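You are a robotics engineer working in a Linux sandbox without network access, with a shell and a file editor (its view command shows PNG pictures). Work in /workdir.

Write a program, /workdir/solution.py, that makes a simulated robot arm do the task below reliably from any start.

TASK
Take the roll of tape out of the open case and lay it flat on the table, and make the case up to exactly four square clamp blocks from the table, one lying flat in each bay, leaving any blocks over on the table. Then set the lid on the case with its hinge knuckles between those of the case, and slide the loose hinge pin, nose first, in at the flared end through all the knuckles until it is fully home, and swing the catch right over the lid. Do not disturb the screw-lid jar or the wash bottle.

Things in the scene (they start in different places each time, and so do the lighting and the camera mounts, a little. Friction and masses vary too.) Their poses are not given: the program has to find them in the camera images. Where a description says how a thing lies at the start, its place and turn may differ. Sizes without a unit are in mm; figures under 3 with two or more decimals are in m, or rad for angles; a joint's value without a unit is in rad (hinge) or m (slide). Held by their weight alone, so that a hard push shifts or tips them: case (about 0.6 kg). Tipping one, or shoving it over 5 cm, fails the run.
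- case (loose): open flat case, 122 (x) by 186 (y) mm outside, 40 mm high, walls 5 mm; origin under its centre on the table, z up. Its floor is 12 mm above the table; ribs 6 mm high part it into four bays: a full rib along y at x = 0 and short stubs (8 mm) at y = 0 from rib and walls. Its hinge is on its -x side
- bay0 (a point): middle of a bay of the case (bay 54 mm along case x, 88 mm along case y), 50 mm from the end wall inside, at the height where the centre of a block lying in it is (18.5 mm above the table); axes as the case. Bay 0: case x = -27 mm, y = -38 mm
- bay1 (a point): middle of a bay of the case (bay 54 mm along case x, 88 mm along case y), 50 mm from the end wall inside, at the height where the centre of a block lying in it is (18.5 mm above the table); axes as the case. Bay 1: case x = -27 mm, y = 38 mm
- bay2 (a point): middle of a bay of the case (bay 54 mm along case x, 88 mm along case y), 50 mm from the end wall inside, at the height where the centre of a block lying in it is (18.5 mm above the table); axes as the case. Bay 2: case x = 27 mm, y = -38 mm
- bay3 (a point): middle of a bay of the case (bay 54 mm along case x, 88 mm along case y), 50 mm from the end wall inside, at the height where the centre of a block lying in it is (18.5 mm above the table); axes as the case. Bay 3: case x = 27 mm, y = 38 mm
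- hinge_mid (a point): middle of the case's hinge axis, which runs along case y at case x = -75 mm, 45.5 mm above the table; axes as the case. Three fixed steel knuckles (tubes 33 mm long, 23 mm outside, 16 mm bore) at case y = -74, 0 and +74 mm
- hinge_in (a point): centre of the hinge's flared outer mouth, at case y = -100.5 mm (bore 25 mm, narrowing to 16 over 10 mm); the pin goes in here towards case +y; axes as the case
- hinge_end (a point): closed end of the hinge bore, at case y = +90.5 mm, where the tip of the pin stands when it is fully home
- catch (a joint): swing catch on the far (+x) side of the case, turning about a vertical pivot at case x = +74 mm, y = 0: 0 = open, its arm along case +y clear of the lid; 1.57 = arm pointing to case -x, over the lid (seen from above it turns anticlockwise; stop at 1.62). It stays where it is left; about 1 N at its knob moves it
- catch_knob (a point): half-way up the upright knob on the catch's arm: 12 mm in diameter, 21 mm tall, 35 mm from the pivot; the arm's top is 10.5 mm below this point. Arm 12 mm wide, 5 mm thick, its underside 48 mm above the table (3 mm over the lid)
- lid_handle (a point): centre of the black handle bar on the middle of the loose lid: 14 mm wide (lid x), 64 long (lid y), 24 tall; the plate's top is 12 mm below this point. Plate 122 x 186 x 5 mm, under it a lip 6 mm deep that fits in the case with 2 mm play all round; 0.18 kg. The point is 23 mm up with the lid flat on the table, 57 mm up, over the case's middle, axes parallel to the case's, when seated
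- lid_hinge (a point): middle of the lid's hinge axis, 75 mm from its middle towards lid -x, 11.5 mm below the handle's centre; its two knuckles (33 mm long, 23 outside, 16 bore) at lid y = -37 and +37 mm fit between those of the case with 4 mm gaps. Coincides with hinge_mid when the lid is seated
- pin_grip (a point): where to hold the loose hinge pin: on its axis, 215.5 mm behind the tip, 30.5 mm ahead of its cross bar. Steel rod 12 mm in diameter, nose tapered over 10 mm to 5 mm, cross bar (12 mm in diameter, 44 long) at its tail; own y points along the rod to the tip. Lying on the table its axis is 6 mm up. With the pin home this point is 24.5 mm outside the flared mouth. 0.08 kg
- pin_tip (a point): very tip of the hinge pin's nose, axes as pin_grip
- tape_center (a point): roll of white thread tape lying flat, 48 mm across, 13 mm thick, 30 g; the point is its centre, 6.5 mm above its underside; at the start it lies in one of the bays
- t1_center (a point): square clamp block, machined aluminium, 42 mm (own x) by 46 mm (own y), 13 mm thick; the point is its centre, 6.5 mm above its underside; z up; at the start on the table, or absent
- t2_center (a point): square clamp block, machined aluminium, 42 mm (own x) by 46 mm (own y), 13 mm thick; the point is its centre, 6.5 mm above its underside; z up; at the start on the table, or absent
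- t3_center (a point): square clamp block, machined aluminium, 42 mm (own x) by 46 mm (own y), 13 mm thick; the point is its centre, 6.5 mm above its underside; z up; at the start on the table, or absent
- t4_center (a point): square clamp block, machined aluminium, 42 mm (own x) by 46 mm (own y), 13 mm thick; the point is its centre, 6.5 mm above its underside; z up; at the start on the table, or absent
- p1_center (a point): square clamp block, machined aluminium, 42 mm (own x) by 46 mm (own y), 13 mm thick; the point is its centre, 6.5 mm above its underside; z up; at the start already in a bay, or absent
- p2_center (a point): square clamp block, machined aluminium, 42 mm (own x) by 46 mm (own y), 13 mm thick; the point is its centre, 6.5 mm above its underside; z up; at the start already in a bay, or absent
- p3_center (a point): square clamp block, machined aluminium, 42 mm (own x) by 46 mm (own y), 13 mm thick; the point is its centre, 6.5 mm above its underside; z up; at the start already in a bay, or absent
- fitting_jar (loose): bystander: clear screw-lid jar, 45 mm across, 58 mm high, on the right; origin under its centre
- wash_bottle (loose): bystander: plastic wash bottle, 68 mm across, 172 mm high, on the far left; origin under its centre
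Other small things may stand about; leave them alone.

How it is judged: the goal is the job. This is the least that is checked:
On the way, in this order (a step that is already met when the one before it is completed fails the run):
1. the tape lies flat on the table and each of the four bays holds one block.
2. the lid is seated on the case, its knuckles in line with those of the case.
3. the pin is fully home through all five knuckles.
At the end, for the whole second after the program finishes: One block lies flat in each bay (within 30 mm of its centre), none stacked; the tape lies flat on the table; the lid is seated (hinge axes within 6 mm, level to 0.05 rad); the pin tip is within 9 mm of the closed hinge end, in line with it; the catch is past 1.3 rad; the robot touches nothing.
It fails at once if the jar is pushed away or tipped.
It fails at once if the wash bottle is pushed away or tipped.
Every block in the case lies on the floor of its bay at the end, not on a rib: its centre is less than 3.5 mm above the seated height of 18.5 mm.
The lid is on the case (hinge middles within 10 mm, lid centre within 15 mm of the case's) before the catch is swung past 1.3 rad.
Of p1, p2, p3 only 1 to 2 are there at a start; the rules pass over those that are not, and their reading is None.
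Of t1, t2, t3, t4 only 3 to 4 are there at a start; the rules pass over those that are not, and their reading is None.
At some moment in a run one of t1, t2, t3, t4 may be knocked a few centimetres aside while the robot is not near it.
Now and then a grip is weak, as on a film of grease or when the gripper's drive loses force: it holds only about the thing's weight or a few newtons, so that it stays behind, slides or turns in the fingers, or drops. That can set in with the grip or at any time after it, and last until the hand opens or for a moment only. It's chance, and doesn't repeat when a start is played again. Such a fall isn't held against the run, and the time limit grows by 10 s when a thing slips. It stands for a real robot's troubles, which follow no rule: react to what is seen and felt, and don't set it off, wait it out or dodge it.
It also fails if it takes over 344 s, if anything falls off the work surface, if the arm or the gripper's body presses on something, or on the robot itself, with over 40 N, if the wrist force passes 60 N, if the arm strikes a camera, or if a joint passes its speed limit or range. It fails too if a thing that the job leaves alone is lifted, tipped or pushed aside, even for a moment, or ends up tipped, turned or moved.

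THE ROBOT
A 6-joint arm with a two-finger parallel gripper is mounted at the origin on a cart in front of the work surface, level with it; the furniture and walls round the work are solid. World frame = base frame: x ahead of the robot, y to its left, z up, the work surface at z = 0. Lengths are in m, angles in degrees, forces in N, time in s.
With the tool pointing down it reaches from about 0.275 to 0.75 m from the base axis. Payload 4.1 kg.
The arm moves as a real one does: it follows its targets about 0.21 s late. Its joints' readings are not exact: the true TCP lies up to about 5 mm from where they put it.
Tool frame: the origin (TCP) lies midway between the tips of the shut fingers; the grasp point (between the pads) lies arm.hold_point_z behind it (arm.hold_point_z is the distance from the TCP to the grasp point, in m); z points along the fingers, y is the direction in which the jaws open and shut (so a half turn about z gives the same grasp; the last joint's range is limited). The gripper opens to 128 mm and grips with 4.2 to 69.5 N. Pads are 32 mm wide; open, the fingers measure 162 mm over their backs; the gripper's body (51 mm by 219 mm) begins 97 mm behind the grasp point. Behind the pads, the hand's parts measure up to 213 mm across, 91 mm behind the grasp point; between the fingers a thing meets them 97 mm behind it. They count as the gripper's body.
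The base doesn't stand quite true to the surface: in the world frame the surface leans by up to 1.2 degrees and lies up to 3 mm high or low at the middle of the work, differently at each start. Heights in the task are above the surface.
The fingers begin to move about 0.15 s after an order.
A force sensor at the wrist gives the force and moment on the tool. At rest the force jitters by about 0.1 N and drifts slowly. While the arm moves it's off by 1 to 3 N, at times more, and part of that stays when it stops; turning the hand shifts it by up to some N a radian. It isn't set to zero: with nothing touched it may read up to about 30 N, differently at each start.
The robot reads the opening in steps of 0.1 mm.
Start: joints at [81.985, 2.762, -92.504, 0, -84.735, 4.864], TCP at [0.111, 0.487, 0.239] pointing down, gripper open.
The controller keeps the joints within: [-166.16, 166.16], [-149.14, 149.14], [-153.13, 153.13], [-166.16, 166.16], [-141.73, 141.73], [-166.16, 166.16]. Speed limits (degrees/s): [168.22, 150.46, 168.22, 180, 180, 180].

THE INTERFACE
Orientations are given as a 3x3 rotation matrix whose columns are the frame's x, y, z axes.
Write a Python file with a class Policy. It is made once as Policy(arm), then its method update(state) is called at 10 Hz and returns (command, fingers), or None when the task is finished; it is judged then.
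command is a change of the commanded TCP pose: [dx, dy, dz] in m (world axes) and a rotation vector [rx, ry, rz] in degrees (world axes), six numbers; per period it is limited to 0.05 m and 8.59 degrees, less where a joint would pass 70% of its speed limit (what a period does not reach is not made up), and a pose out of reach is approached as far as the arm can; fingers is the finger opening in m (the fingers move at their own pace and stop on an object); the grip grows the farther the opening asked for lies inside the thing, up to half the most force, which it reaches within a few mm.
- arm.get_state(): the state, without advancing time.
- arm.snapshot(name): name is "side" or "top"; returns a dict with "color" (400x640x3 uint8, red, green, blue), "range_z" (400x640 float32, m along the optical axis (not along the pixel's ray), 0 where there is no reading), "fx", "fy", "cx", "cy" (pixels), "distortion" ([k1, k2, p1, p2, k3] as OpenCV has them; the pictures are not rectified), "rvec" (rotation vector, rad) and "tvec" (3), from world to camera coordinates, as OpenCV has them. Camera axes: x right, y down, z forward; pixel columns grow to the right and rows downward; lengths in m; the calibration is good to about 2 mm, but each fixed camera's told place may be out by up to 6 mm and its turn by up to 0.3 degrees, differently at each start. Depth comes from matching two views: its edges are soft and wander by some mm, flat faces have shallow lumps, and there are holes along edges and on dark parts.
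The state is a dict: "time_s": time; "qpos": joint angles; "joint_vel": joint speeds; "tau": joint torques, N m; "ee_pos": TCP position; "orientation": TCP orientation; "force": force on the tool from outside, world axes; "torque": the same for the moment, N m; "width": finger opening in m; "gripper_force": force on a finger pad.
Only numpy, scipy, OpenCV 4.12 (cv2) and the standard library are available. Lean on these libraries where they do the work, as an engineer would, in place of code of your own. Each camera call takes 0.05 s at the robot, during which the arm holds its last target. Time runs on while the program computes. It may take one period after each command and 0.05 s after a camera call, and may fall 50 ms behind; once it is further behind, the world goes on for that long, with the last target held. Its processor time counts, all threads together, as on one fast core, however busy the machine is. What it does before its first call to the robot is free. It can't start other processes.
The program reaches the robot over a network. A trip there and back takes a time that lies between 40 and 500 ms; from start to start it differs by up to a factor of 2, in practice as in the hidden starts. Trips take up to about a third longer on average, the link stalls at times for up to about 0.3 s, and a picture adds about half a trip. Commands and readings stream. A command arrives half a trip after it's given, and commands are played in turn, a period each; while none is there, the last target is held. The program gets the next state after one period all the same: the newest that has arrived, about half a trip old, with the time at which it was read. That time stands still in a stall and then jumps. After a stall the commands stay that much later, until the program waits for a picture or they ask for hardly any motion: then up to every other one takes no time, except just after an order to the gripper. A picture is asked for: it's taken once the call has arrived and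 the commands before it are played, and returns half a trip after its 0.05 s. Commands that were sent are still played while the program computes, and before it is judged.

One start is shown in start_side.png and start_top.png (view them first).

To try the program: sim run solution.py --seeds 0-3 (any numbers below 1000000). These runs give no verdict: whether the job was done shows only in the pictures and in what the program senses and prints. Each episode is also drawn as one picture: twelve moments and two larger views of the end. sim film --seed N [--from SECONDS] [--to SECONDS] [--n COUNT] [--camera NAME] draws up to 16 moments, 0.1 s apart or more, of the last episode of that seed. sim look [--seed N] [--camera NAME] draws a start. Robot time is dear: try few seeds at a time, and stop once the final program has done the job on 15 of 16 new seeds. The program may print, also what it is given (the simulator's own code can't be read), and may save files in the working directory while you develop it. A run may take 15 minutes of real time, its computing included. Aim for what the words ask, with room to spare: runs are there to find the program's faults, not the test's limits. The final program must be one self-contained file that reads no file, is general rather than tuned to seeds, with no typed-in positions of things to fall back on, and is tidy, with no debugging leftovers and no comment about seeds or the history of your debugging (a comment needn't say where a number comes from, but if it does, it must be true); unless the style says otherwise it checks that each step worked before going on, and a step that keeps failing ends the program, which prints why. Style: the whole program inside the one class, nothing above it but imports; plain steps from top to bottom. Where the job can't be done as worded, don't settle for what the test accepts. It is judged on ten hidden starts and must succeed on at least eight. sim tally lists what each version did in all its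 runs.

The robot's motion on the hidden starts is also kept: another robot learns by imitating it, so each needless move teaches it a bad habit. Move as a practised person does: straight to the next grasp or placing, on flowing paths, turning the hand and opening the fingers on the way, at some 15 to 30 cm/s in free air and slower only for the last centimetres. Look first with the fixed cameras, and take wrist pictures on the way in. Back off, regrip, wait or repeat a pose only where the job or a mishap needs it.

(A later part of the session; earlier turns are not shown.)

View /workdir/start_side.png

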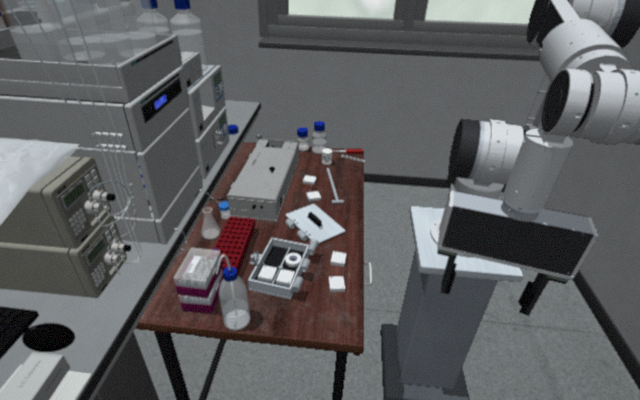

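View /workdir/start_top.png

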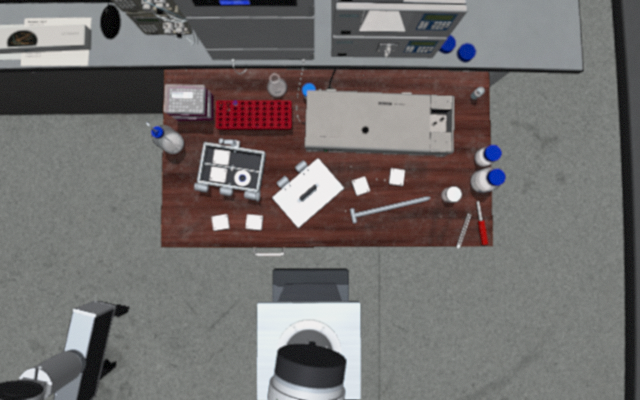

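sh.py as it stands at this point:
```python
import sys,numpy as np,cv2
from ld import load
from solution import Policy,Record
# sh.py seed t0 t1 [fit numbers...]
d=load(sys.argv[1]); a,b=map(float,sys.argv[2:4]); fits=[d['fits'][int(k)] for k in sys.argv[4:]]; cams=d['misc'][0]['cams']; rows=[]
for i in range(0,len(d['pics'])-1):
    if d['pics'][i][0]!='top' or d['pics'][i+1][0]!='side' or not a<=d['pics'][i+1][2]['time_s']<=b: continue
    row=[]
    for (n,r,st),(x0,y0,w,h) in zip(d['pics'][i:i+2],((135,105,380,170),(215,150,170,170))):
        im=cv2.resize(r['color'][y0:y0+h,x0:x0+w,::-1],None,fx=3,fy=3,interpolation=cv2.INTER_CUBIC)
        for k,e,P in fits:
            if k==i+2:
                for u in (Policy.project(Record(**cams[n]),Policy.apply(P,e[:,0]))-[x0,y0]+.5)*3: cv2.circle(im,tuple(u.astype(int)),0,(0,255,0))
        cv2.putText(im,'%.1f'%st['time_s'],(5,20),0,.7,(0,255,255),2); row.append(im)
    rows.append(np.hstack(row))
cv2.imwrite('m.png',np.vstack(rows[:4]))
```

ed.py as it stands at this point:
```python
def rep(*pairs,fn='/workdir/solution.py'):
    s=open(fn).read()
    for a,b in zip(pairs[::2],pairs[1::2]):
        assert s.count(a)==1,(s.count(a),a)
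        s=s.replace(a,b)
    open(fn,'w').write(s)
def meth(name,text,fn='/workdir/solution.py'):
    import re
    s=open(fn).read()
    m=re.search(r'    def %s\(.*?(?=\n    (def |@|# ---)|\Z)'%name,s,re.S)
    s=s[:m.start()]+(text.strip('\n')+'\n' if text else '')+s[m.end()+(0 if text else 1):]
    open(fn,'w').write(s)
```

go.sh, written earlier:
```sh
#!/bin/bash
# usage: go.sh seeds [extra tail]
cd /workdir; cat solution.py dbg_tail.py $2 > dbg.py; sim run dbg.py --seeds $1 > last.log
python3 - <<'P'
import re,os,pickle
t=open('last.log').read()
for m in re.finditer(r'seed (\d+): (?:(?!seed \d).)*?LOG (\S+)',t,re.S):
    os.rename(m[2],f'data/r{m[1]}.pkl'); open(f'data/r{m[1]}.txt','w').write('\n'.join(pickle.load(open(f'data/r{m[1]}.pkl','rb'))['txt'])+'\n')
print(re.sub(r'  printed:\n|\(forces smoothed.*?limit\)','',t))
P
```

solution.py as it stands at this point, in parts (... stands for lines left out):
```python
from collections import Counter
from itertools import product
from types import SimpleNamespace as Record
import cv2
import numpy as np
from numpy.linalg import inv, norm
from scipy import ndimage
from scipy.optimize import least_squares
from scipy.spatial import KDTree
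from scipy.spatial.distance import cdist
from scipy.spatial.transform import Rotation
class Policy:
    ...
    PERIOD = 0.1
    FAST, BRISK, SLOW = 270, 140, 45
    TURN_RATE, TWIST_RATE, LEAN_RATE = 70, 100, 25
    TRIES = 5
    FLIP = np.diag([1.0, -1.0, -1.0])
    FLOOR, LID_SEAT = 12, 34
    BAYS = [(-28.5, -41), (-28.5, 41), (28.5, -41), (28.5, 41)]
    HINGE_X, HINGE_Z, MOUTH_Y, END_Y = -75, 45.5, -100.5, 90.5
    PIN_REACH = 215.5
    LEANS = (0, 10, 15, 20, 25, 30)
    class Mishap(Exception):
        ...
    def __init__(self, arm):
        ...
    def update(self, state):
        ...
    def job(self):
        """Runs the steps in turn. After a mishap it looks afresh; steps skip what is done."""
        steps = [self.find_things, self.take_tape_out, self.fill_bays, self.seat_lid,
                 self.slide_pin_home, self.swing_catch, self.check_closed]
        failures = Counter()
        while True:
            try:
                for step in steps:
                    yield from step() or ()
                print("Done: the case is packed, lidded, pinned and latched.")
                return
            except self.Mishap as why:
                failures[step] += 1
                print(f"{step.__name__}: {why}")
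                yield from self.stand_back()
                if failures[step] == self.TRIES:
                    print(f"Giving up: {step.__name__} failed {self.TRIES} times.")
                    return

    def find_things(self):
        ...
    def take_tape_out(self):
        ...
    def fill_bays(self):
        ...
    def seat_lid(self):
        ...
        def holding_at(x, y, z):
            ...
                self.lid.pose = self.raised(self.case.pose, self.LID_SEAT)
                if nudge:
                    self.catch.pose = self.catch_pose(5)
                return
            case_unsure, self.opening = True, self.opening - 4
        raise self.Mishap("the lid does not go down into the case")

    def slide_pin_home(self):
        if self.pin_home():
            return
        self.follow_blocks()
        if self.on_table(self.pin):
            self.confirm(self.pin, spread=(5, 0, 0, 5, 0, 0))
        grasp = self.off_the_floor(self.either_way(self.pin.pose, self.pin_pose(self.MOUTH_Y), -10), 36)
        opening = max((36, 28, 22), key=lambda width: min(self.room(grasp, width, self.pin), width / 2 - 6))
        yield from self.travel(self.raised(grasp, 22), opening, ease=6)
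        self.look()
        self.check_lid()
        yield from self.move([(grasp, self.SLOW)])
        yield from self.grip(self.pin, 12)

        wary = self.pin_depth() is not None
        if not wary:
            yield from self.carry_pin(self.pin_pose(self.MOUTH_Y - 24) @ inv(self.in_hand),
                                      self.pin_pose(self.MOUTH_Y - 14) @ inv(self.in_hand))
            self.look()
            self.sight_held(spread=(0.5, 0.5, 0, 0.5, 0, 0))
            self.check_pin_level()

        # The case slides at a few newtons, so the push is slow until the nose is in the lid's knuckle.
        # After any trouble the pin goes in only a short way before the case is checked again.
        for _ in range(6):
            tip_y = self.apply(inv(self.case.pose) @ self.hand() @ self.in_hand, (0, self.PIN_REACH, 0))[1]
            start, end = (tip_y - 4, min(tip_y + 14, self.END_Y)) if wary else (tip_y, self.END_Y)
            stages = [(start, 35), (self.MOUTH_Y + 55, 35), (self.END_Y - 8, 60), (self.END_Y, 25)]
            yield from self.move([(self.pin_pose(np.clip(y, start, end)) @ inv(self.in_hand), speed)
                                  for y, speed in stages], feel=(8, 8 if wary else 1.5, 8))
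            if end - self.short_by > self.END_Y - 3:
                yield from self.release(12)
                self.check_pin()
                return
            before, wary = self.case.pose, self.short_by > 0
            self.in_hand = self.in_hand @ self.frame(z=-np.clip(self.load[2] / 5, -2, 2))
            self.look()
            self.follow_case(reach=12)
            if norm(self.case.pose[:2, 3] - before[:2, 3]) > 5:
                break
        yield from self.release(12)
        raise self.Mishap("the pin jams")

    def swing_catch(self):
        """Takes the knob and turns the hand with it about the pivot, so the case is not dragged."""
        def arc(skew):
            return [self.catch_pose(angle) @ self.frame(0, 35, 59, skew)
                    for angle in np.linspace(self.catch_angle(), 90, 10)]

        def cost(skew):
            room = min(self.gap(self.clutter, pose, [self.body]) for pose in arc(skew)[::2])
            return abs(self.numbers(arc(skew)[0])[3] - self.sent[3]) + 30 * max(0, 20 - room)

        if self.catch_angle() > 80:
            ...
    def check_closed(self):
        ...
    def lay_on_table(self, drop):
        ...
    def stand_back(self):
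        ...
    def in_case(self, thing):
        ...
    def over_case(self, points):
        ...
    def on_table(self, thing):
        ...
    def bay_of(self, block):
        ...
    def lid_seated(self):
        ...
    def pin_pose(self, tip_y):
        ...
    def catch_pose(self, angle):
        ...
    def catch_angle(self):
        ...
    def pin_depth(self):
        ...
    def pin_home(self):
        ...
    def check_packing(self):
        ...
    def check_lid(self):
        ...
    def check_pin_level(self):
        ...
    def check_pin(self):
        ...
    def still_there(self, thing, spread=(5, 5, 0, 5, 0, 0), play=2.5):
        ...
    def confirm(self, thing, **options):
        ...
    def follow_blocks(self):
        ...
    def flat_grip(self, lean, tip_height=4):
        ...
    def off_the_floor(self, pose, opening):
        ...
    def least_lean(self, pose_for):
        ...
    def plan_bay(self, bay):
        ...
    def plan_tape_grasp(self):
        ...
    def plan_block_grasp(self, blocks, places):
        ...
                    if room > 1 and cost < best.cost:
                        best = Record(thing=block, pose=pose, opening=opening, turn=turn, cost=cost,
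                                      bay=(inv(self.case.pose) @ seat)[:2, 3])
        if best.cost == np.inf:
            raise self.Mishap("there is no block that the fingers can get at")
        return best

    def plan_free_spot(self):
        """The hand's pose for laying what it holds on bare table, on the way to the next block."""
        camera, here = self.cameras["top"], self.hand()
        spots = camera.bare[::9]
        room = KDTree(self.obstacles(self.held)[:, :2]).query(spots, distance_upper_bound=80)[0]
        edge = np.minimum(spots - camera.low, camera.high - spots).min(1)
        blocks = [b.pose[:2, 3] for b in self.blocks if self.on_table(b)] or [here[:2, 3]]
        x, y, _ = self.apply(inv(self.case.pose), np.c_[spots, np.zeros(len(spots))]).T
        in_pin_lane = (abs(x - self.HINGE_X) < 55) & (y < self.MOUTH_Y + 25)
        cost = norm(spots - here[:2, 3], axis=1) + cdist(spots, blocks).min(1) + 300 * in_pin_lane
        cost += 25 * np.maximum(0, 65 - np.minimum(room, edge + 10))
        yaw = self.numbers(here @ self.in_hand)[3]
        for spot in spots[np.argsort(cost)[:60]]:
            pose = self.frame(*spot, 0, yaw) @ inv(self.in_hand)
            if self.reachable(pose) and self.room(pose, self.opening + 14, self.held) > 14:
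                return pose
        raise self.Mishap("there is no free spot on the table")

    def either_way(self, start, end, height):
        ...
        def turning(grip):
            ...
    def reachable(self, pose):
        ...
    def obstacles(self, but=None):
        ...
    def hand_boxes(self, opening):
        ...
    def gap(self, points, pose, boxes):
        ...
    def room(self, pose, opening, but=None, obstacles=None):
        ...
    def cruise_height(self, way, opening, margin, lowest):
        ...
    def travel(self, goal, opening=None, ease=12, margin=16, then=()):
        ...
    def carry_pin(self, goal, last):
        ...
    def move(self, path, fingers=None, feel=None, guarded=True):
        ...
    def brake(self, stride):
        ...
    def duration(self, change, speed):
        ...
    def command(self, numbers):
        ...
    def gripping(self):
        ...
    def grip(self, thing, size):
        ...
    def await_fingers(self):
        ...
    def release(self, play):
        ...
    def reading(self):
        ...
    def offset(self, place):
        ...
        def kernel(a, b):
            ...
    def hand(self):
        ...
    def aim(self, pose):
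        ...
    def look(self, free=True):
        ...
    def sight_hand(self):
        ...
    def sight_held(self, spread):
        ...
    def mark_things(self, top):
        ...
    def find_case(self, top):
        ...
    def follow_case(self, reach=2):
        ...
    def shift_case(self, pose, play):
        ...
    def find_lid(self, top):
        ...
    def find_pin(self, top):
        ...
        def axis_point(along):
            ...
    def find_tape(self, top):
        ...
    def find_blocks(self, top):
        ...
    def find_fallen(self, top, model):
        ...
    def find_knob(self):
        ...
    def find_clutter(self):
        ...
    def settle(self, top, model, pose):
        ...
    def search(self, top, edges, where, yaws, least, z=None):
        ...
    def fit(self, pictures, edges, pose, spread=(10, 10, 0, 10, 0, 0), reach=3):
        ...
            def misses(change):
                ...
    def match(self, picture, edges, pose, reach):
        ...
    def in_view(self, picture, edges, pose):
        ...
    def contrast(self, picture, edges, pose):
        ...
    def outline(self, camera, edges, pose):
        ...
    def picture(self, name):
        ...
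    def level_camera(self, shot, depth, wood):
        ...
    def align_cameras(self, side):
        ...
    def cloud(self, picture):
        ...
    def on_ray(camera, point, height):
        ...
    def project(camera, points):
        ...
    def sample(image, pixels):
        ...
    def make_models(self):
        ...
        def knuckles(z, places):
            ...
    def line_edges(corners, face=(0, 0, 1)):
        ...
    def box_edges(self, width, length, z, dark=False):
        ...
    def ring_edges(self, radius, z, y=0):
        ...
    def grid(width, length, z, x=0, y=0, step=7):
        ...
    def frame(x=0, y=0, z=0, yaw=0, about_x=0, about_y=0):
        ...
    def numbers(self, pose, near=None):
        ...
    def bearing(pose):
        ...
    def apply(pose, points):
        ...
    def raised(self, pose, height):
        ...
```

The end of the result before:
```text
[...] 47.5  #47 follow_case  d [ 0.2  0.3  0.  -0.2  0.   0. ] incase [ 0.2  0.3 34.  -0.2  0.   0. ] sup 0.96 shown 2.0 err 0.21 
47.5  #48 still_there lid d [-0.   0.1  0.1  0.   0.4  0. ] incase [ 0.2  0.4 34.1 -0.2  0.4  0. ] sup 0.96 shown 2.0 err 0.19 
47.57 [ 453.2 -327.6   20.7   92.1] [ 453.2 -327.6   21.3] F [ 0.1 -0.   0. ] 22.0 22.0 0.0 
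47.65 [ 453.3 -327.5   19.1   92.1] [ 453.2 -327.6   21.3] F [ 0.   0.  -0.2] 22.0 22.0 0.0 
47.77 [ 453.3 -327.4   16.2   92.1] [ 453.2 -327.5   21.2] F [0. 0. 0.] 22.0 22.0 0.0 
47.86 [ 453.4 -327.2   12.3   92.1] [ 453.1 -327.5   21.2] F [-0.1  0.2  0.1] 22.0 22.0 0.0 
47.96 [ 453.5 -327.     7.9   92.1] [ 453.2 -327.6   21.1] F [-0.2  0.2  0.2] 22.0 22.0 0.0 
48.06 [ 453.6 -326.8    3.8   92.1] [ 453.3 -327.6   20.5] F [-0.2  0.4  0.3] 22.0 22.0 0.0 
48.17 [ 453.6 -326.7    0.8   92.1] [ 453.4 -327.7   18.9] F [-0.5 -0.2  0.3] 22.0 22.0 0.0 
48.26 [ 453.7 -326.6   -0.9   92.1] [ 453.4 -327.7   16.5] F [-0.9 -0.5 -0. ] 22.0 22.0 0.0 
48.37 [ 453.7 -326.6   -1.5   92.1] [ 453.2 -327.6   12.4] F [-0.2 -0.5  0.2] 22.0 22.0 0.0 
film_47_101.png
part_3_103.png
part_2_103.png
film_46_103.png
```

```bash
cd /workdir && grep "FOUND\|still_there block.* 0\.  .*incase \[ *-[0-9]*\.[0-9]* -5" data/r101.txt; python3 sh.py 101 31 48 44 45 46
```

View /workdir/m.png

View /workdir/pics/part_2_103.png

```text
0.0 FOUND case [579.2 216.7   0.    1.8   0.    0. ] [0. 0. 0. 0. 0. 0.]
0.0 FOUND lid [530.4  -3.    0.   -0.8   0.    0. ] [ -55.7 -218.     0.    -2.6    0.     0. ]
0.0 FOUND pin [ 453.7 -329.2    6.     2.1    0.     0. ] [-142.8 -541.6    6.     0.3    0.     0. ]
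0.0 FOUND tape [604.2 254.6  12.   -0.2   0.    0. ] [26.2 37.1 12.  -2.1  0.   0. ]
0.0 FOUND block [412.7 168.5   0.  167.6   0.    0. ] [-167.9  -42.8    0.   165.8    0.     0. ]
0.0 FOUND block [ 528.3 -327.8    0.    -0.9    0.     0. ] [ -68.2 -542.6    0.    -2.7    0.     0. ]
0.0 FOUND block [ 535.5 -213.4    0.    -4.6    0.     0. ] [ -57.3 -428.5    0.    -6.4    0.     0. ]
0.0 FOUND block [405.1 294.8   0.    9.5   0.    0. ] [-171.4   83.6    0.     7.6    0.     0. ]
0.0 FOUND block [552.3 180.5  12.    3.4   0.    0. ] [-28.  -35.3  12.    1.5   0.    0. ]
10.9  #7 still_there block d [ 0.  -0.   0.   0.1  0.   0. ] incase [ -68.2 -542.6    0.    -2.6    0.     0. ] sup 1.0 shown 1.0 err 0.07 
17.2  #16 still_there block d [ 0.  -0.1  0.   0.1  0.   0. ] incase [ -68.2 -542.6    0.    -2.6    0.     0. ] sup 1.0 shown 1.0 err 0.07 
23.8  #24 still_there block d [-0.  -0.   0.   0.3  0.   0. ] incase [ -68.3 -542.6    0.    -2.4    0.     0. ] sup 1.0 shown 2.0 err 0.1 
42.8  #44 still_there block d [-1.9 -2.   0.  36.3  0.   0. ] incase [ -70.3 -544.5    0.    33.6    0.     0. ] sup 0.18 shown 2.0 err 1.14
```

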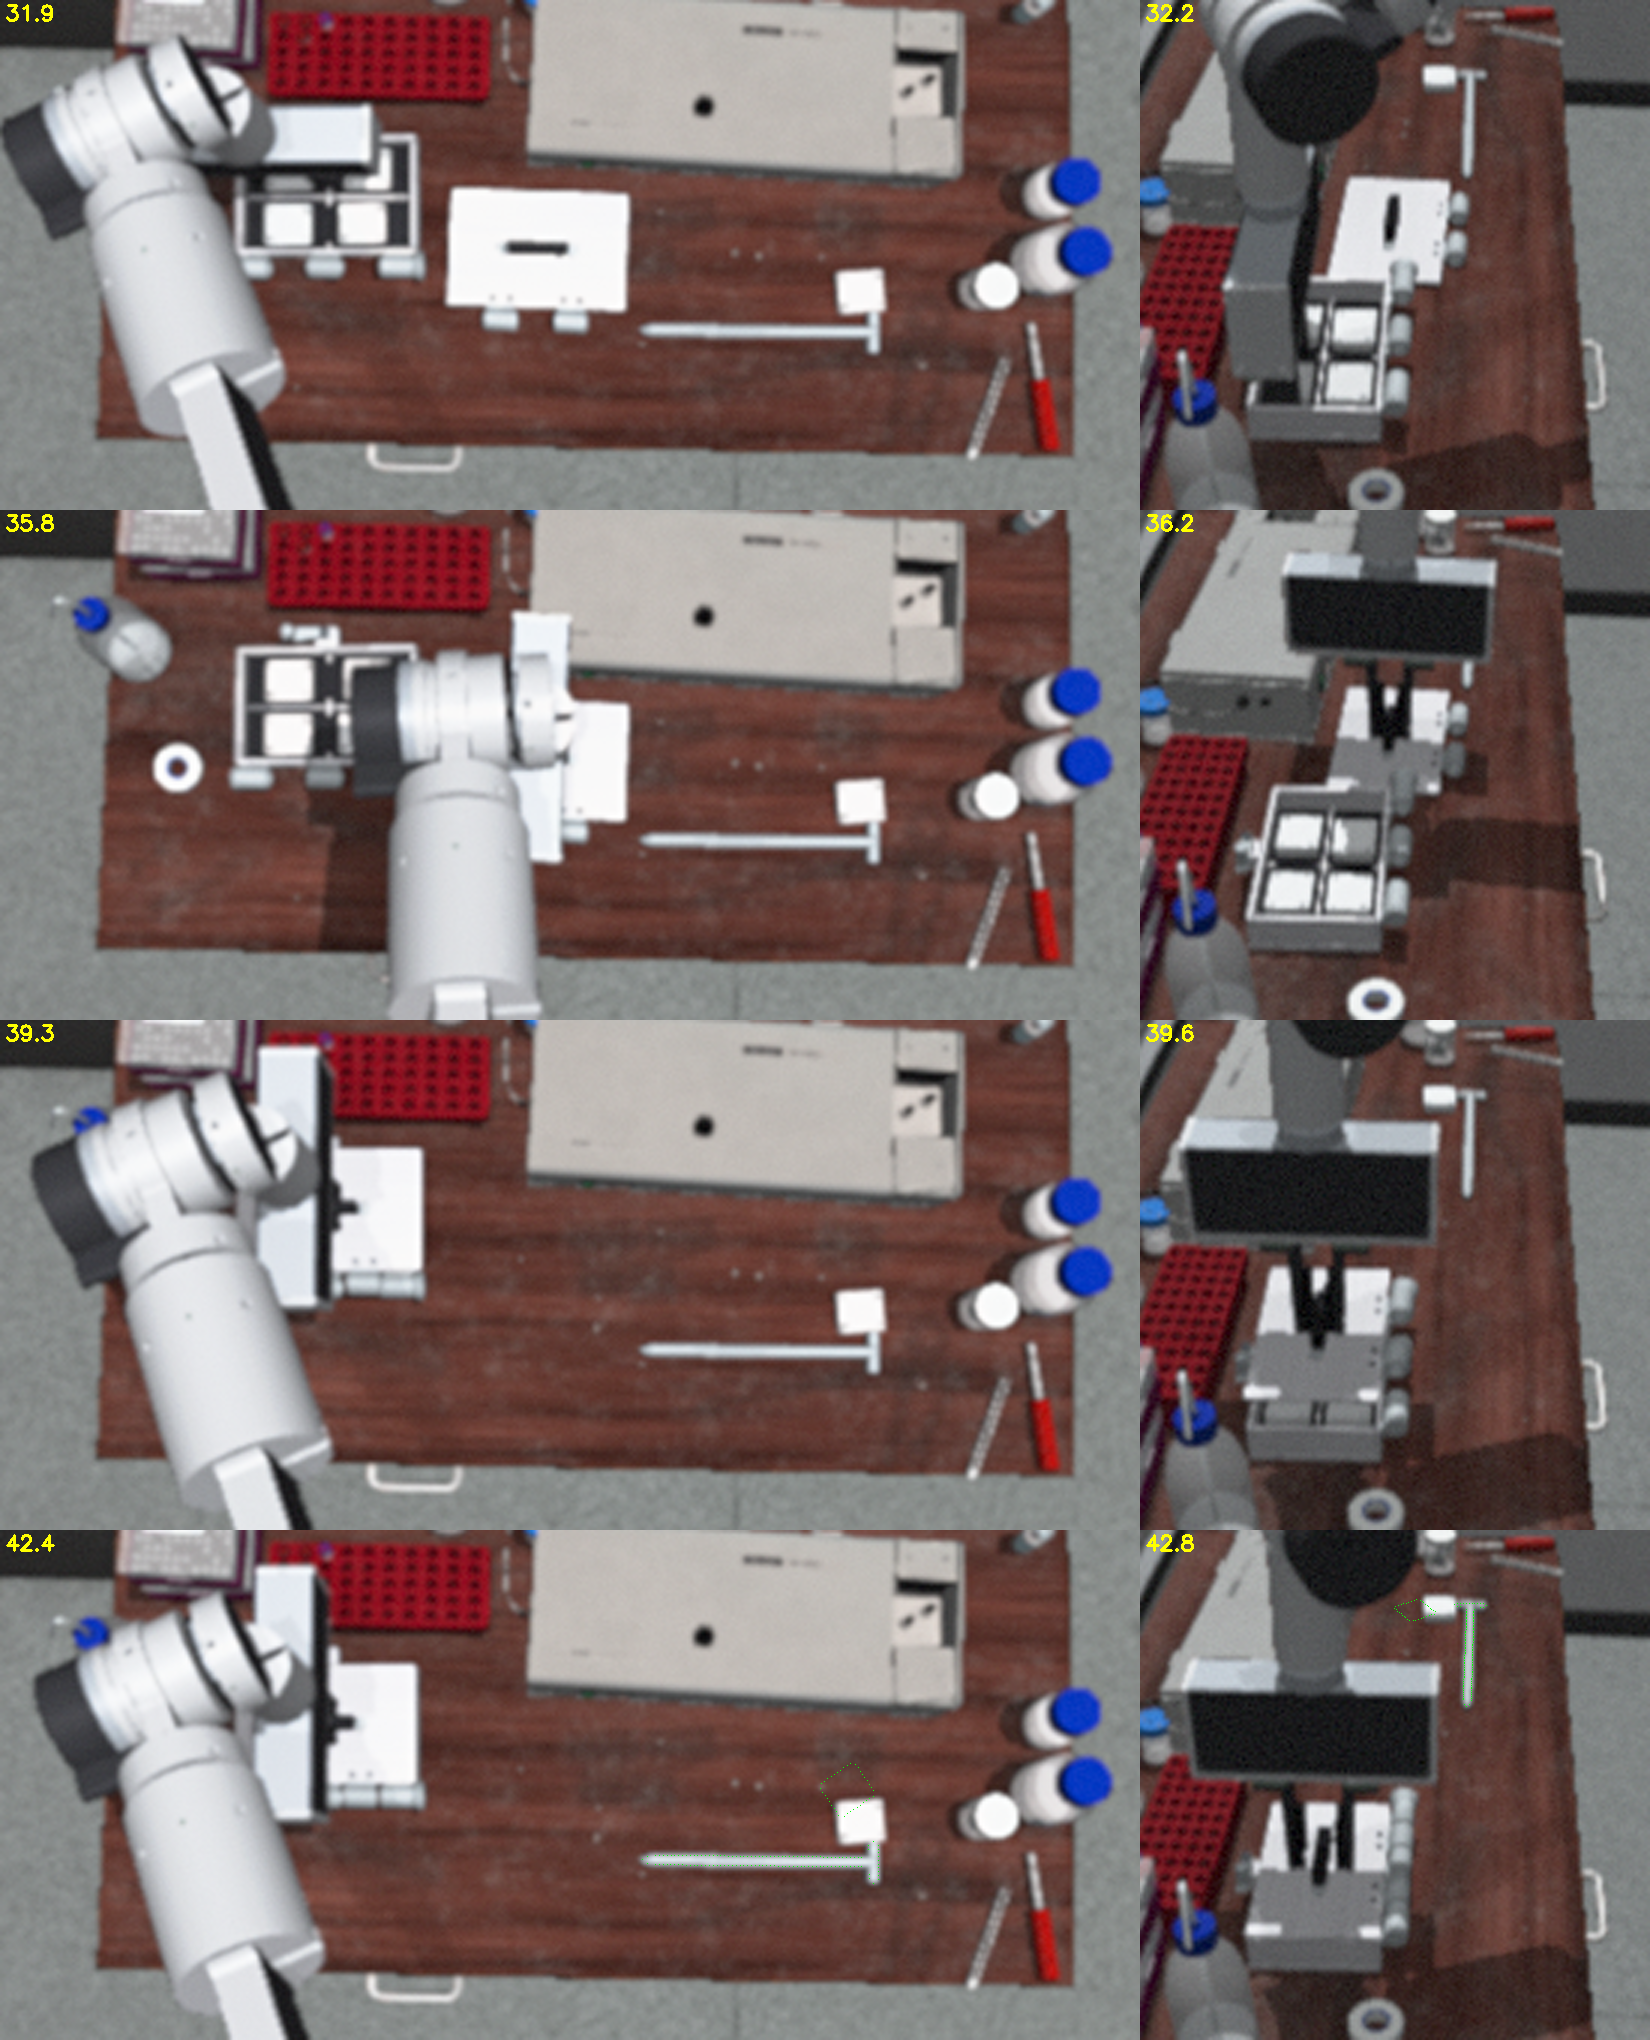

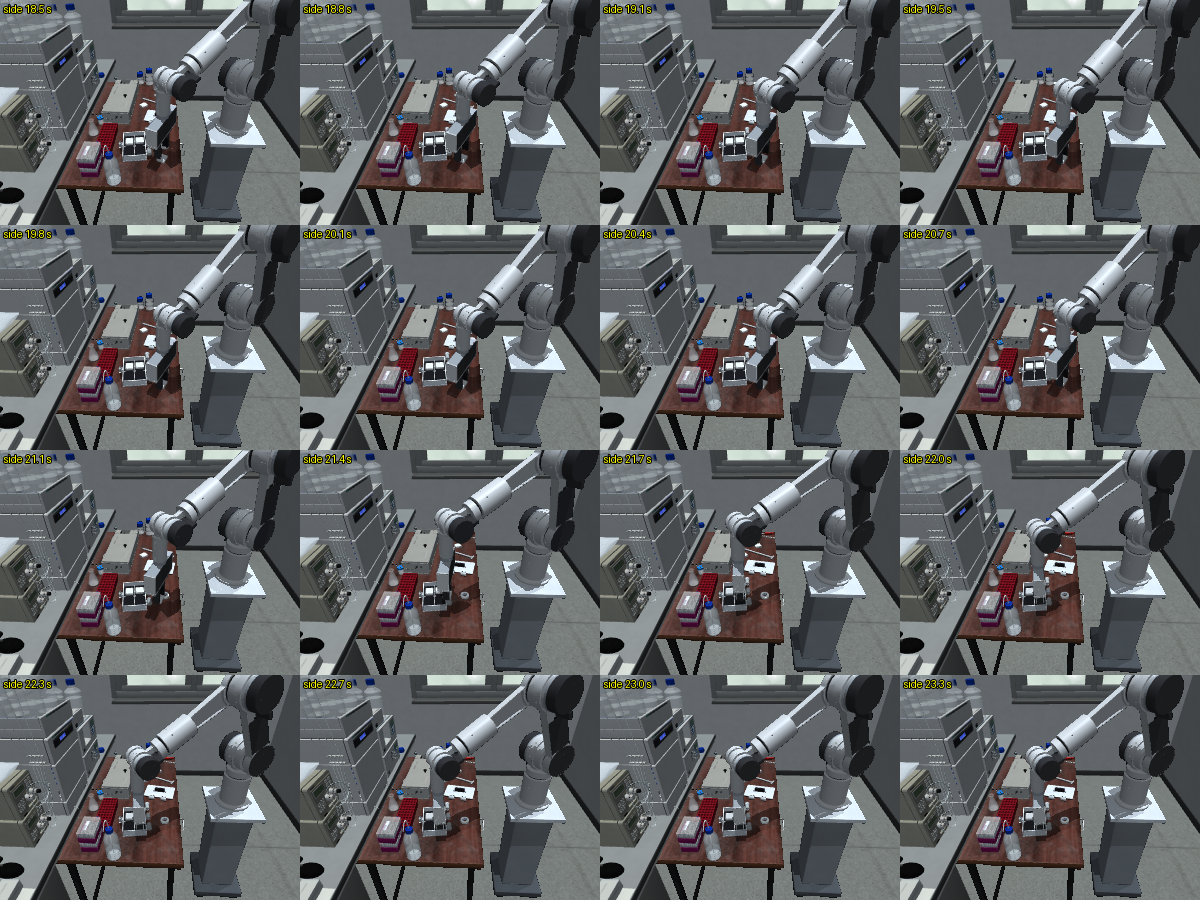

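```bash
cd /workdir && python3 - <<'P'
from ed import *
meth('slide_pin_home','''
    def slide_pin_home(self):
        """A pin that had to be taken farther along its rod is taken again for the last of the way."""
        while not self.pin_home():
            self.follow_blocks()
            if self.on_table(self.pin):
                self.confirm(self.pin, spread=(5, 5, 0, 5, 0, 0), play=1)
            grasp = self.plan_pin_grasp()
            yield from self.travel(self.raised(grasp.pose, 22), grasp.opening, ease=6)
            self.look()
            self.check_lid()
            yield from self.move([(grasp.pose, self.SLOW)])
            yield from self.grip(self.pin, 12)
            in_hinge = self.pin_depth() is not None
            if not in_hinge:
                yield from self.carry_pin(self.pin_pose(self.MOUTH_Y - 24) @ inv(self.in_hand),
                                          self.pin_pose(self.MOUTH_Y - 14) @ inv(self.in_hand))
                self.look()
                self.sight_held(spread=(0.5, 0.5, 0, 0.5, 0, 0))
                self.check_pin_level()
            went_in = yield from self.push_pin(self.END_Y - grasp.along, wary=in_hinge)
            yield from self.release(12)
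            if not went_in:
                raise self.Mishap("the pin jams")
            if not grasp.along:
                self.check_pin()

    def push_pin(self, goal, wary):
        """Pushes the held pin until its tip is at goal along the case's y. False if it jams.

        The case slides at a few newtons, so the push is slow until the nose is in the lid's knuckle.
        When wary, the pin goes in only a short way before the case is checked again.
        """
        for _ in range(6):
            tip_y = self.apply(inv(self.case.pose) @ self.hand() @ self.in_hand, (0, self.PIN_REACH, 0))[1]
            start, end = (tip_y - 4, min(tip_y + 14, goal)) if wary else (tip_y, goal)
            stages = [(start, 35), (self.MOUTH_Y + 55, 35), (goal - 8, 60), (goal, 25)]
            yield from self.move([(self.pin_pose(np.clip(y, start, end)) @ inv(self.in_hand), speed)
                                  for y, speed in stages], feel=(8, 8 if wary else 1.5, 8))
            if end - self.short_by > goal - 3:
                return True
            before, wary = self.case.pose, self.short_by > 0
            self.in_hand = self.in_hand @ self.frame(z=-np.clip(self.load[2] / 5, -2, 2))
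            self.look()
            self.follow_case(reach=12)
            if norm(self.case.pose[:2, 3] - before[:2, 3]) > 5:
                break
        return False
''')
rep('''    def plan_free_spot(self):''','''    def plan_pin_grasp(self):
        """A grasp near the cross bar, or farther along the rod if something lies in the way there."""
        options = []
        for along, opening in product((0, 20, 35, 50, 65), (36, 28, 22)):
            ahead = self.frame(y=along)
            pose = self.either_way(self.pin.pose @ ahead, self.pin_pose(self.MOUTH_Y) @ ahead, -10)
            pose = self.off_the_floor(pose, opening)
            room = min(self.room(pose, opening, self.pin), opening / 2 - 6)
            if room > 2.5:
                options.append(Record(pose=pose, opening=opening, along=along, cost=along / 20 - room))
        if not options:
            raise self.Mishap("the fingers cannot get at the pin")
        return min(options, key=lambda option: (option.along > 0, option.cost))

    def plan_free_spot(self):''')
P
./go.sh 101,103; grep -v "still_there tape\|force" data/r103.txt | cut -c1-170 | head -70
```

View /workdir/pics/part_3_103.png

```text
seed 101: ran (84.22 s, 0.88 s of it while the program computed)
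  peaks : {'wrist_N': 12.81, 'joint_speed': 0.55}
    LOG data/run_0.041246.pkl
    slide_pin_home: the lid is not seated
      at 60.1167
    Done: the case is packed, lidded, pinned and latched.
seed 103: ran (40.63 s, 1.86 s of it while the program computed)
  peaks : {'wrist_N': 10.06, 'joint_speed': 0.43}
    LOG data/run_0.023026.pkl
    fill_bays: a block does not lie flat in its bay
      at 27.775
    fill_bays: there is no block that the fingers can get at
      at 31.8417
    fill_bays: there is no block that the fingers can get at
      at 33.6417
    fill_bays: there is no block that the fingers can get at
      at 35.375
    fill_bays: there is no block that the fingers can get at
      at 37.25
    Giving up: fill_bays failed 5 times.
seed 101 drawn, picture: /workdir/pics/film_49_101.png
seed 103 drawn, picture: /workdir/pics/film_49_103.png
2 run

0.0  #0 align_cameras  d [-5.  -2.5  0.   0.1  0.   0. ] incase [-5.  -2.5  0.   0.1  0.   0. ] sup 0.96 shown 1.0 err 0.27 
0.0  #1 align_cameras  d [-0.2 -1.  -1.1 -0.   0.1  0.2] incase [-0.2 -1.  -1.1 -0.   0.1  0.2] sup 0.96 shown 1.0 err 0.25 
0.0  #2 sight_hand  d [ 7.4  0.6  4.1  0.2  0.  -0. ] incase [-412.9  328.9  244.9   69.9    0.5    0.4] sup 0.86 shown 1.09 err 0.44 [0.2 0.2 0.2]
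0.0 FOUND case [566.9 222.7   0.    7.5   0.    0. ] [0. 0. 0. 0. 0. 0.]
0.0 FOUND lid [437.2 -61.2   0.  -99.8   0.    0. ] [-165.5 -264.7    0.  -107.3    0.     0. ]
0.0 FOUND pin [ 378.8 -187.4    6.  -118.3    0.     0. ] [-239.8 -382.3    6.  -125.7    0.     0. ]
0.0 FOUND tape [547.4 179.7  12.   -0.2   0.    0. ] [-24.9 -40.2  12.   -7.7   0.    0. ]
0.0 FOUND block [ 550.2 -195.3    0.   131.4    0.     0. ] [ -70.8 -412.3    0.   123.9    0.     0. ]
0.0 FOUND block [437.3 116.5   0.  102.4   0.    0. ] [-142.3  -88.5    0.    95.     0.     0. ]
0.0 FOUND block [ 455.8 -329.4    0.   114.     0.     0. ] [-181.9 -533.1    0.   106.5    0.     0. ]
0.0 FOUND block [418.5 296.6   0.  154.7   0.    0. ] [-137.6   92.5    0.   147.2    0.     0. ]
0.0 FOUND block [598.5 191.5  12.    6.6   0.    0. ] [ 27.3 -35.   12.   -0.9   0.    0. ]
5.3  #3 sight_hand  d [ 0.4  0.8  0.6 -0.1  0.  -0. ] incase [-24.4 -38.9  63.3  -0.1   0.   -0.1] sup 0.8 shown 0.32 err 0.22 [0.4 0.8 1.3]
6.8 GRIP tape [546.1 171.9  13.2   7.5   0.    0. ] catch 4.0
7.7  #4 sight_hand  d [ 0.6  0.3  0.1 -0.1  0.   0. ] incase [-24.  -39.9  18.   -0.1  -0.   -0. ] sup 0.91 shown 0.32 err 0.2 [0.4 0.8 1.4]
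7.7  w 45.63 F 34.85 in_hand [-0.5  0.  -5.6 -7.7  0.   0. ] [-0.4  0.2  7.2]
10.0 RELEASE [404.2 191.7   2.7   7.5   0.    0. ] w 45.98 F 23.68 short 0
10.9  #5 sight_hand  d [ 0.7  1.  -0.3  0.1  0.   0. ] incase [-161.9   -0.9    6.8    0.1    0.    -0. ] sup 0.86 shown 0.34 err 0.22 [0.4 0.8 1.1]
10.9  #6 still_there block d [-0.1  0.1  0.  -0.1  0.   0. ] incase [ -70.9 -412.5    0.   123.8    0.     0. ] sup 1.0 shown 2.0 err 0.1 
10.9  #7 still_there block d [-0.5 -0.6  0.  -1.7  0.   0. ] incase [-141.7  -89.     0.    93.3    0.     0. ] sup 0.91 shown 1.16 err 0.26 
10.9  #8 still_there block d [ 0.  -0.   0.   0.1  0.   0. ] incase [-181.9 -533.     0.   106.6    0.     0. ] sup 1.0 shown 1.58 err 0.07 
10.9  #9 still_there block d [ 0.3  0.4  0.  -0.5  0.   0. ] incase [-138.    92.3    0.   146.7    0.     0. ] sup 0.92 shown 1.0 err 0.3 
12.6 GRIP block [435.3 108.   -0.2  12.4   0.    0. ] catch 4.0
13.5  #10 sight_hand  d [ 0.  1.  0. -0.  0.  0.] incase [-142.2  -87.4    4.3    4.9   -0.    -0. ] sup 0.82 shown 0.34 err 0.2 [0.4 0.8 1.6]
13.5  w 41.77 F 34.76 in_hand [-0.  0. -4. 90.  0.  0.] [-1.9  1.2  9.8]
13.5  #11 follow_case  d [0.1 0.  0.  0.  0.  0. ] incase [0.1 0.  0.  0.  0.  0. ] sup 0.98 shown 1.95 err 0.23 
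13.5  #13 still_there block d [-0.2 -0.3  0.  -0.2  0.   0. ] incase [ 27.2 -35.3  12.   -1.    0.    0. ] sup 1.0 shown 2.0 err 0.12 
15.7 RELEASE [542.1 170.1  13.2   7.5   0.    0. ] w 41.89 F 14.03 short 0
16.6  #14 sight_hand  d [ 0.2 -0.2  1.  -0.3  0.   0. ] incase [-28.3 -41.1  18.5  -0.3  -0.    0. ] sup 0.85 shown 0.32 err 0.28 [0.4 0.8 1.5]
16.6  #15 still_there block d [-0.   0.1  0.   0.2  0.   0. ] incase [ -70.9 -412.4    0.   124.1    0.     0. ] sup 1.0 shown 1.39 err 0.09 
16.6  #16 still_there block d [ 0. -0.  0.  0.  0.  0.] incase [-181.9 -533.     0.   106.5    0.     0. ] sup 1.0 shown 2.0 err 0.07 
16.6  #17 still_there block d [ 0.2  0.5  0.  -0.4  0.   0. ] incase [-138.    92.1    0.   146.8    0.     0. ] sup 1.0 shown 1.0 err 0.07 
19.0 GRIP block [416.5 288.2  -0.3 -25.3   0.    0. ] catch 4.0
19.9  #18 sight_hand  d [ 0.8  0.5 -0.  -0.2  0.   0. ] incase [-136.4   92.7    4.6  -32.9    0.    -0. ] sup 0.94 shown 0.83 err 0.33 [0.3 0.5 0.6]
19.9  w 45.75 F 34.77 in_hand [  -0.6    0.    -4.  -180.     0.     0. ] [-1.6 -0.2  8.2]
19.9  #19 follow_case  d [0. 0. 0. 0. 0. 0.] incase [0. 0. 0. 0. 0. 0.] sup 0.96 shown 1.84 err 0.23 
19.9  #21 still_there block d [1.9 0.4 0.  0.  0.  0. ] incase [-28.9 -39.1  12.   90.    0.    0. ] sup 0.87 shown 2.0 err 0.18 
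19.9  #22 still_there block d [-0.1 -0.   0.  -0.1  0.   0. ] incase [ 27.1 -35.4  12.   -1.1   0.    0. ] sup 1.0 shown 2.0 err 0.12 
22.2 RELEASE [531.6 251.5  13.    7.5   0.    0. ] w 45.86 F 14.32 short 0
23.1  #23 sight_hand  d [-0.3 -0.3  0.  -0.1  0.   0. ] incase [-28.2  40.7  17.5  -0.1  -0.    0. ] sup 0.91 shown 0.32 err 0.26 [0.4 0.7 1.1]
23.1  #24 still_there block d [0. 0. 0. 0. 0. 0.] incase [ -70.9 -412.3    0.   123.9    0.     0. ] sup 0.86 shown 1.16 err 0.32 
23.1  #25 still_there block d [ 0. -0.  0. -0.  0.  0.] incase [-181.9 -533.     0.   106.4    0.     0. ] sup 1.0 shown 1.0 err 0.05 
26.9 GRIP block [ 548.9 -203.8   -0.4  -48.6    0.     0. ] catch 4.0
27.8  #26 sight_hand  d [-0.6 -0.1 -0.3 -0.8  0.   0. ] incase [ -71.1 -411.9    3.9  -56.9    0.    -0. ] sup 0.94 shown 0.78 err 0.2 [0.4 0.7 0.6]
27.8  w 45.75 F 34.74 in_hand [   0.5    0.    -3.7 -180.     0.     0. ] [-0.6  1.   4.8]
27.8  #27 follow_case  d [ 0.1 -0.1  0.   0.   0.   0. ] incase [ 0.1 -0.1  0.   0.   0.   0. ] sup 0.96 shown 2.0 err 0.23 
27.8  #29 still_there block d [-0.  -0.  -0.   0.2  0.   0. ] incase [-28.9 -39.1  12.   90.2   0.    0. ] sup 0.87 shown 2.0 err 0.17 
27.8  #30 still_there block d [-1.3 18.  -0.   7.1  0.   0. ] incase [ -27.3   23.    12.  -172.9    0.    -0. ] sup 0.76 shown 2.0 err 0.46 
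27.8 MISHAP a block does not lie flat in its bay
28.5 RELEASE [ 548.9 -203.8   -0.4  -48.6    0.     0. ] w 45.86 F 15.27 short 0
29.3  #31 sight_hand  d [ 0.2 -0.  -0.4 -0.8  0.   0. ] incase [ -71.3 -412.     3.   -56.9   -0.     0. ] sup 0.94 shown 0.78 err 0.18 [0.4 0.7 0.6]
31.8 FOUND case [566.9 222.6   0.    7.5   0.    0. ] [0. 0. 0. 0. 0. 0.]
31.8 FOUND lid [437.2 -61.3   0.  -99.8   0.    0. ] [-165.7 -264.5    0.  -107.4    0.     0. ]
31.8 FOUND pin [ 379.  -187.5    6.  -118.3    0.     0. ] [-240.  -382.     6.  -125.8    0.     0. ]
31.8 FOUND tape [405.1 202.7   0.   -0.2   0.    0. ] [-163.1    1.4    0.    -7.7    0.     0. ]
31.8 FOUND block [ 455.8 -329.4    0.   114.     0.     0. ] [-182.4 -532.8    0.   106.5    0.     0. ]
31.8 FOUND block [ 551.2 -193.8    0.   131.7    0.     0. ] [ -70.  -410.8    0.   124.2    0.     0. ]
31.8 FOUND block [598.4 191.5  12.    6.5   0.    0. ] [ 27.2 -35.   12.   -1.1   0.    0. ]
31.8 FOUND block [538.5 241.2  12.   17.5   0.    0. ] [-25.7  22.2  12.   10.    0.    0. ]
31.8 FOUND block [543.3 180.2  12.   97.7   0.    0. ] [-28.9 -39.   12.   90.2   0.    0. ]
31.8 MISHAP there is no block that the fingers can get at
33.6 FOUND case [566.9 222.6   0.    7.5   0.    0. ] [ 0. -0.  0.  0.  0.  0.]
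33.6 FOUND lid [437.2 -61.3   0.  -99.8   0.    0. ] [-165.7 -264.5    0.  -107.3    0.     0. ]
33.6 FOUND pin [ 379.  -187.4    6.  -118.3    0.     0. ] [-239.9 -382.     6.  -125.8    0.     0. ]
33.6 FOUND tape [405.1 202.6   0.   -0.2   0.    0. ] [-163.1    1.3    0.    -7.7    0.     0. ]
33.6 FOUND block [ 455.8 -329.4    0.   114.     0.     0. ] [-182.3 -532.8    0.   106.5    0.     0. ]
33.6 FOUND block [ 551.2 -193.8    0.   131.8    0.     0. ] [ -70.  -410.8    0.   124.3    0.     0. ]
33.6 FOUND block [598.4 191.5  12.    6.5   0.    0. ] [ 27.2 -34.9  12.   -1.    0.    0. ]
33.6 FOUND block [538.5 241.3  12.   17.4   0.    0. ] [-25.7  22.2  12.    9.9   0.    0. ]
33.6 FOUND block [543.3 180.2  12.   97.7   0.    0. ] [-28.9 -39.   12.   90.2   0.    0. ]
```

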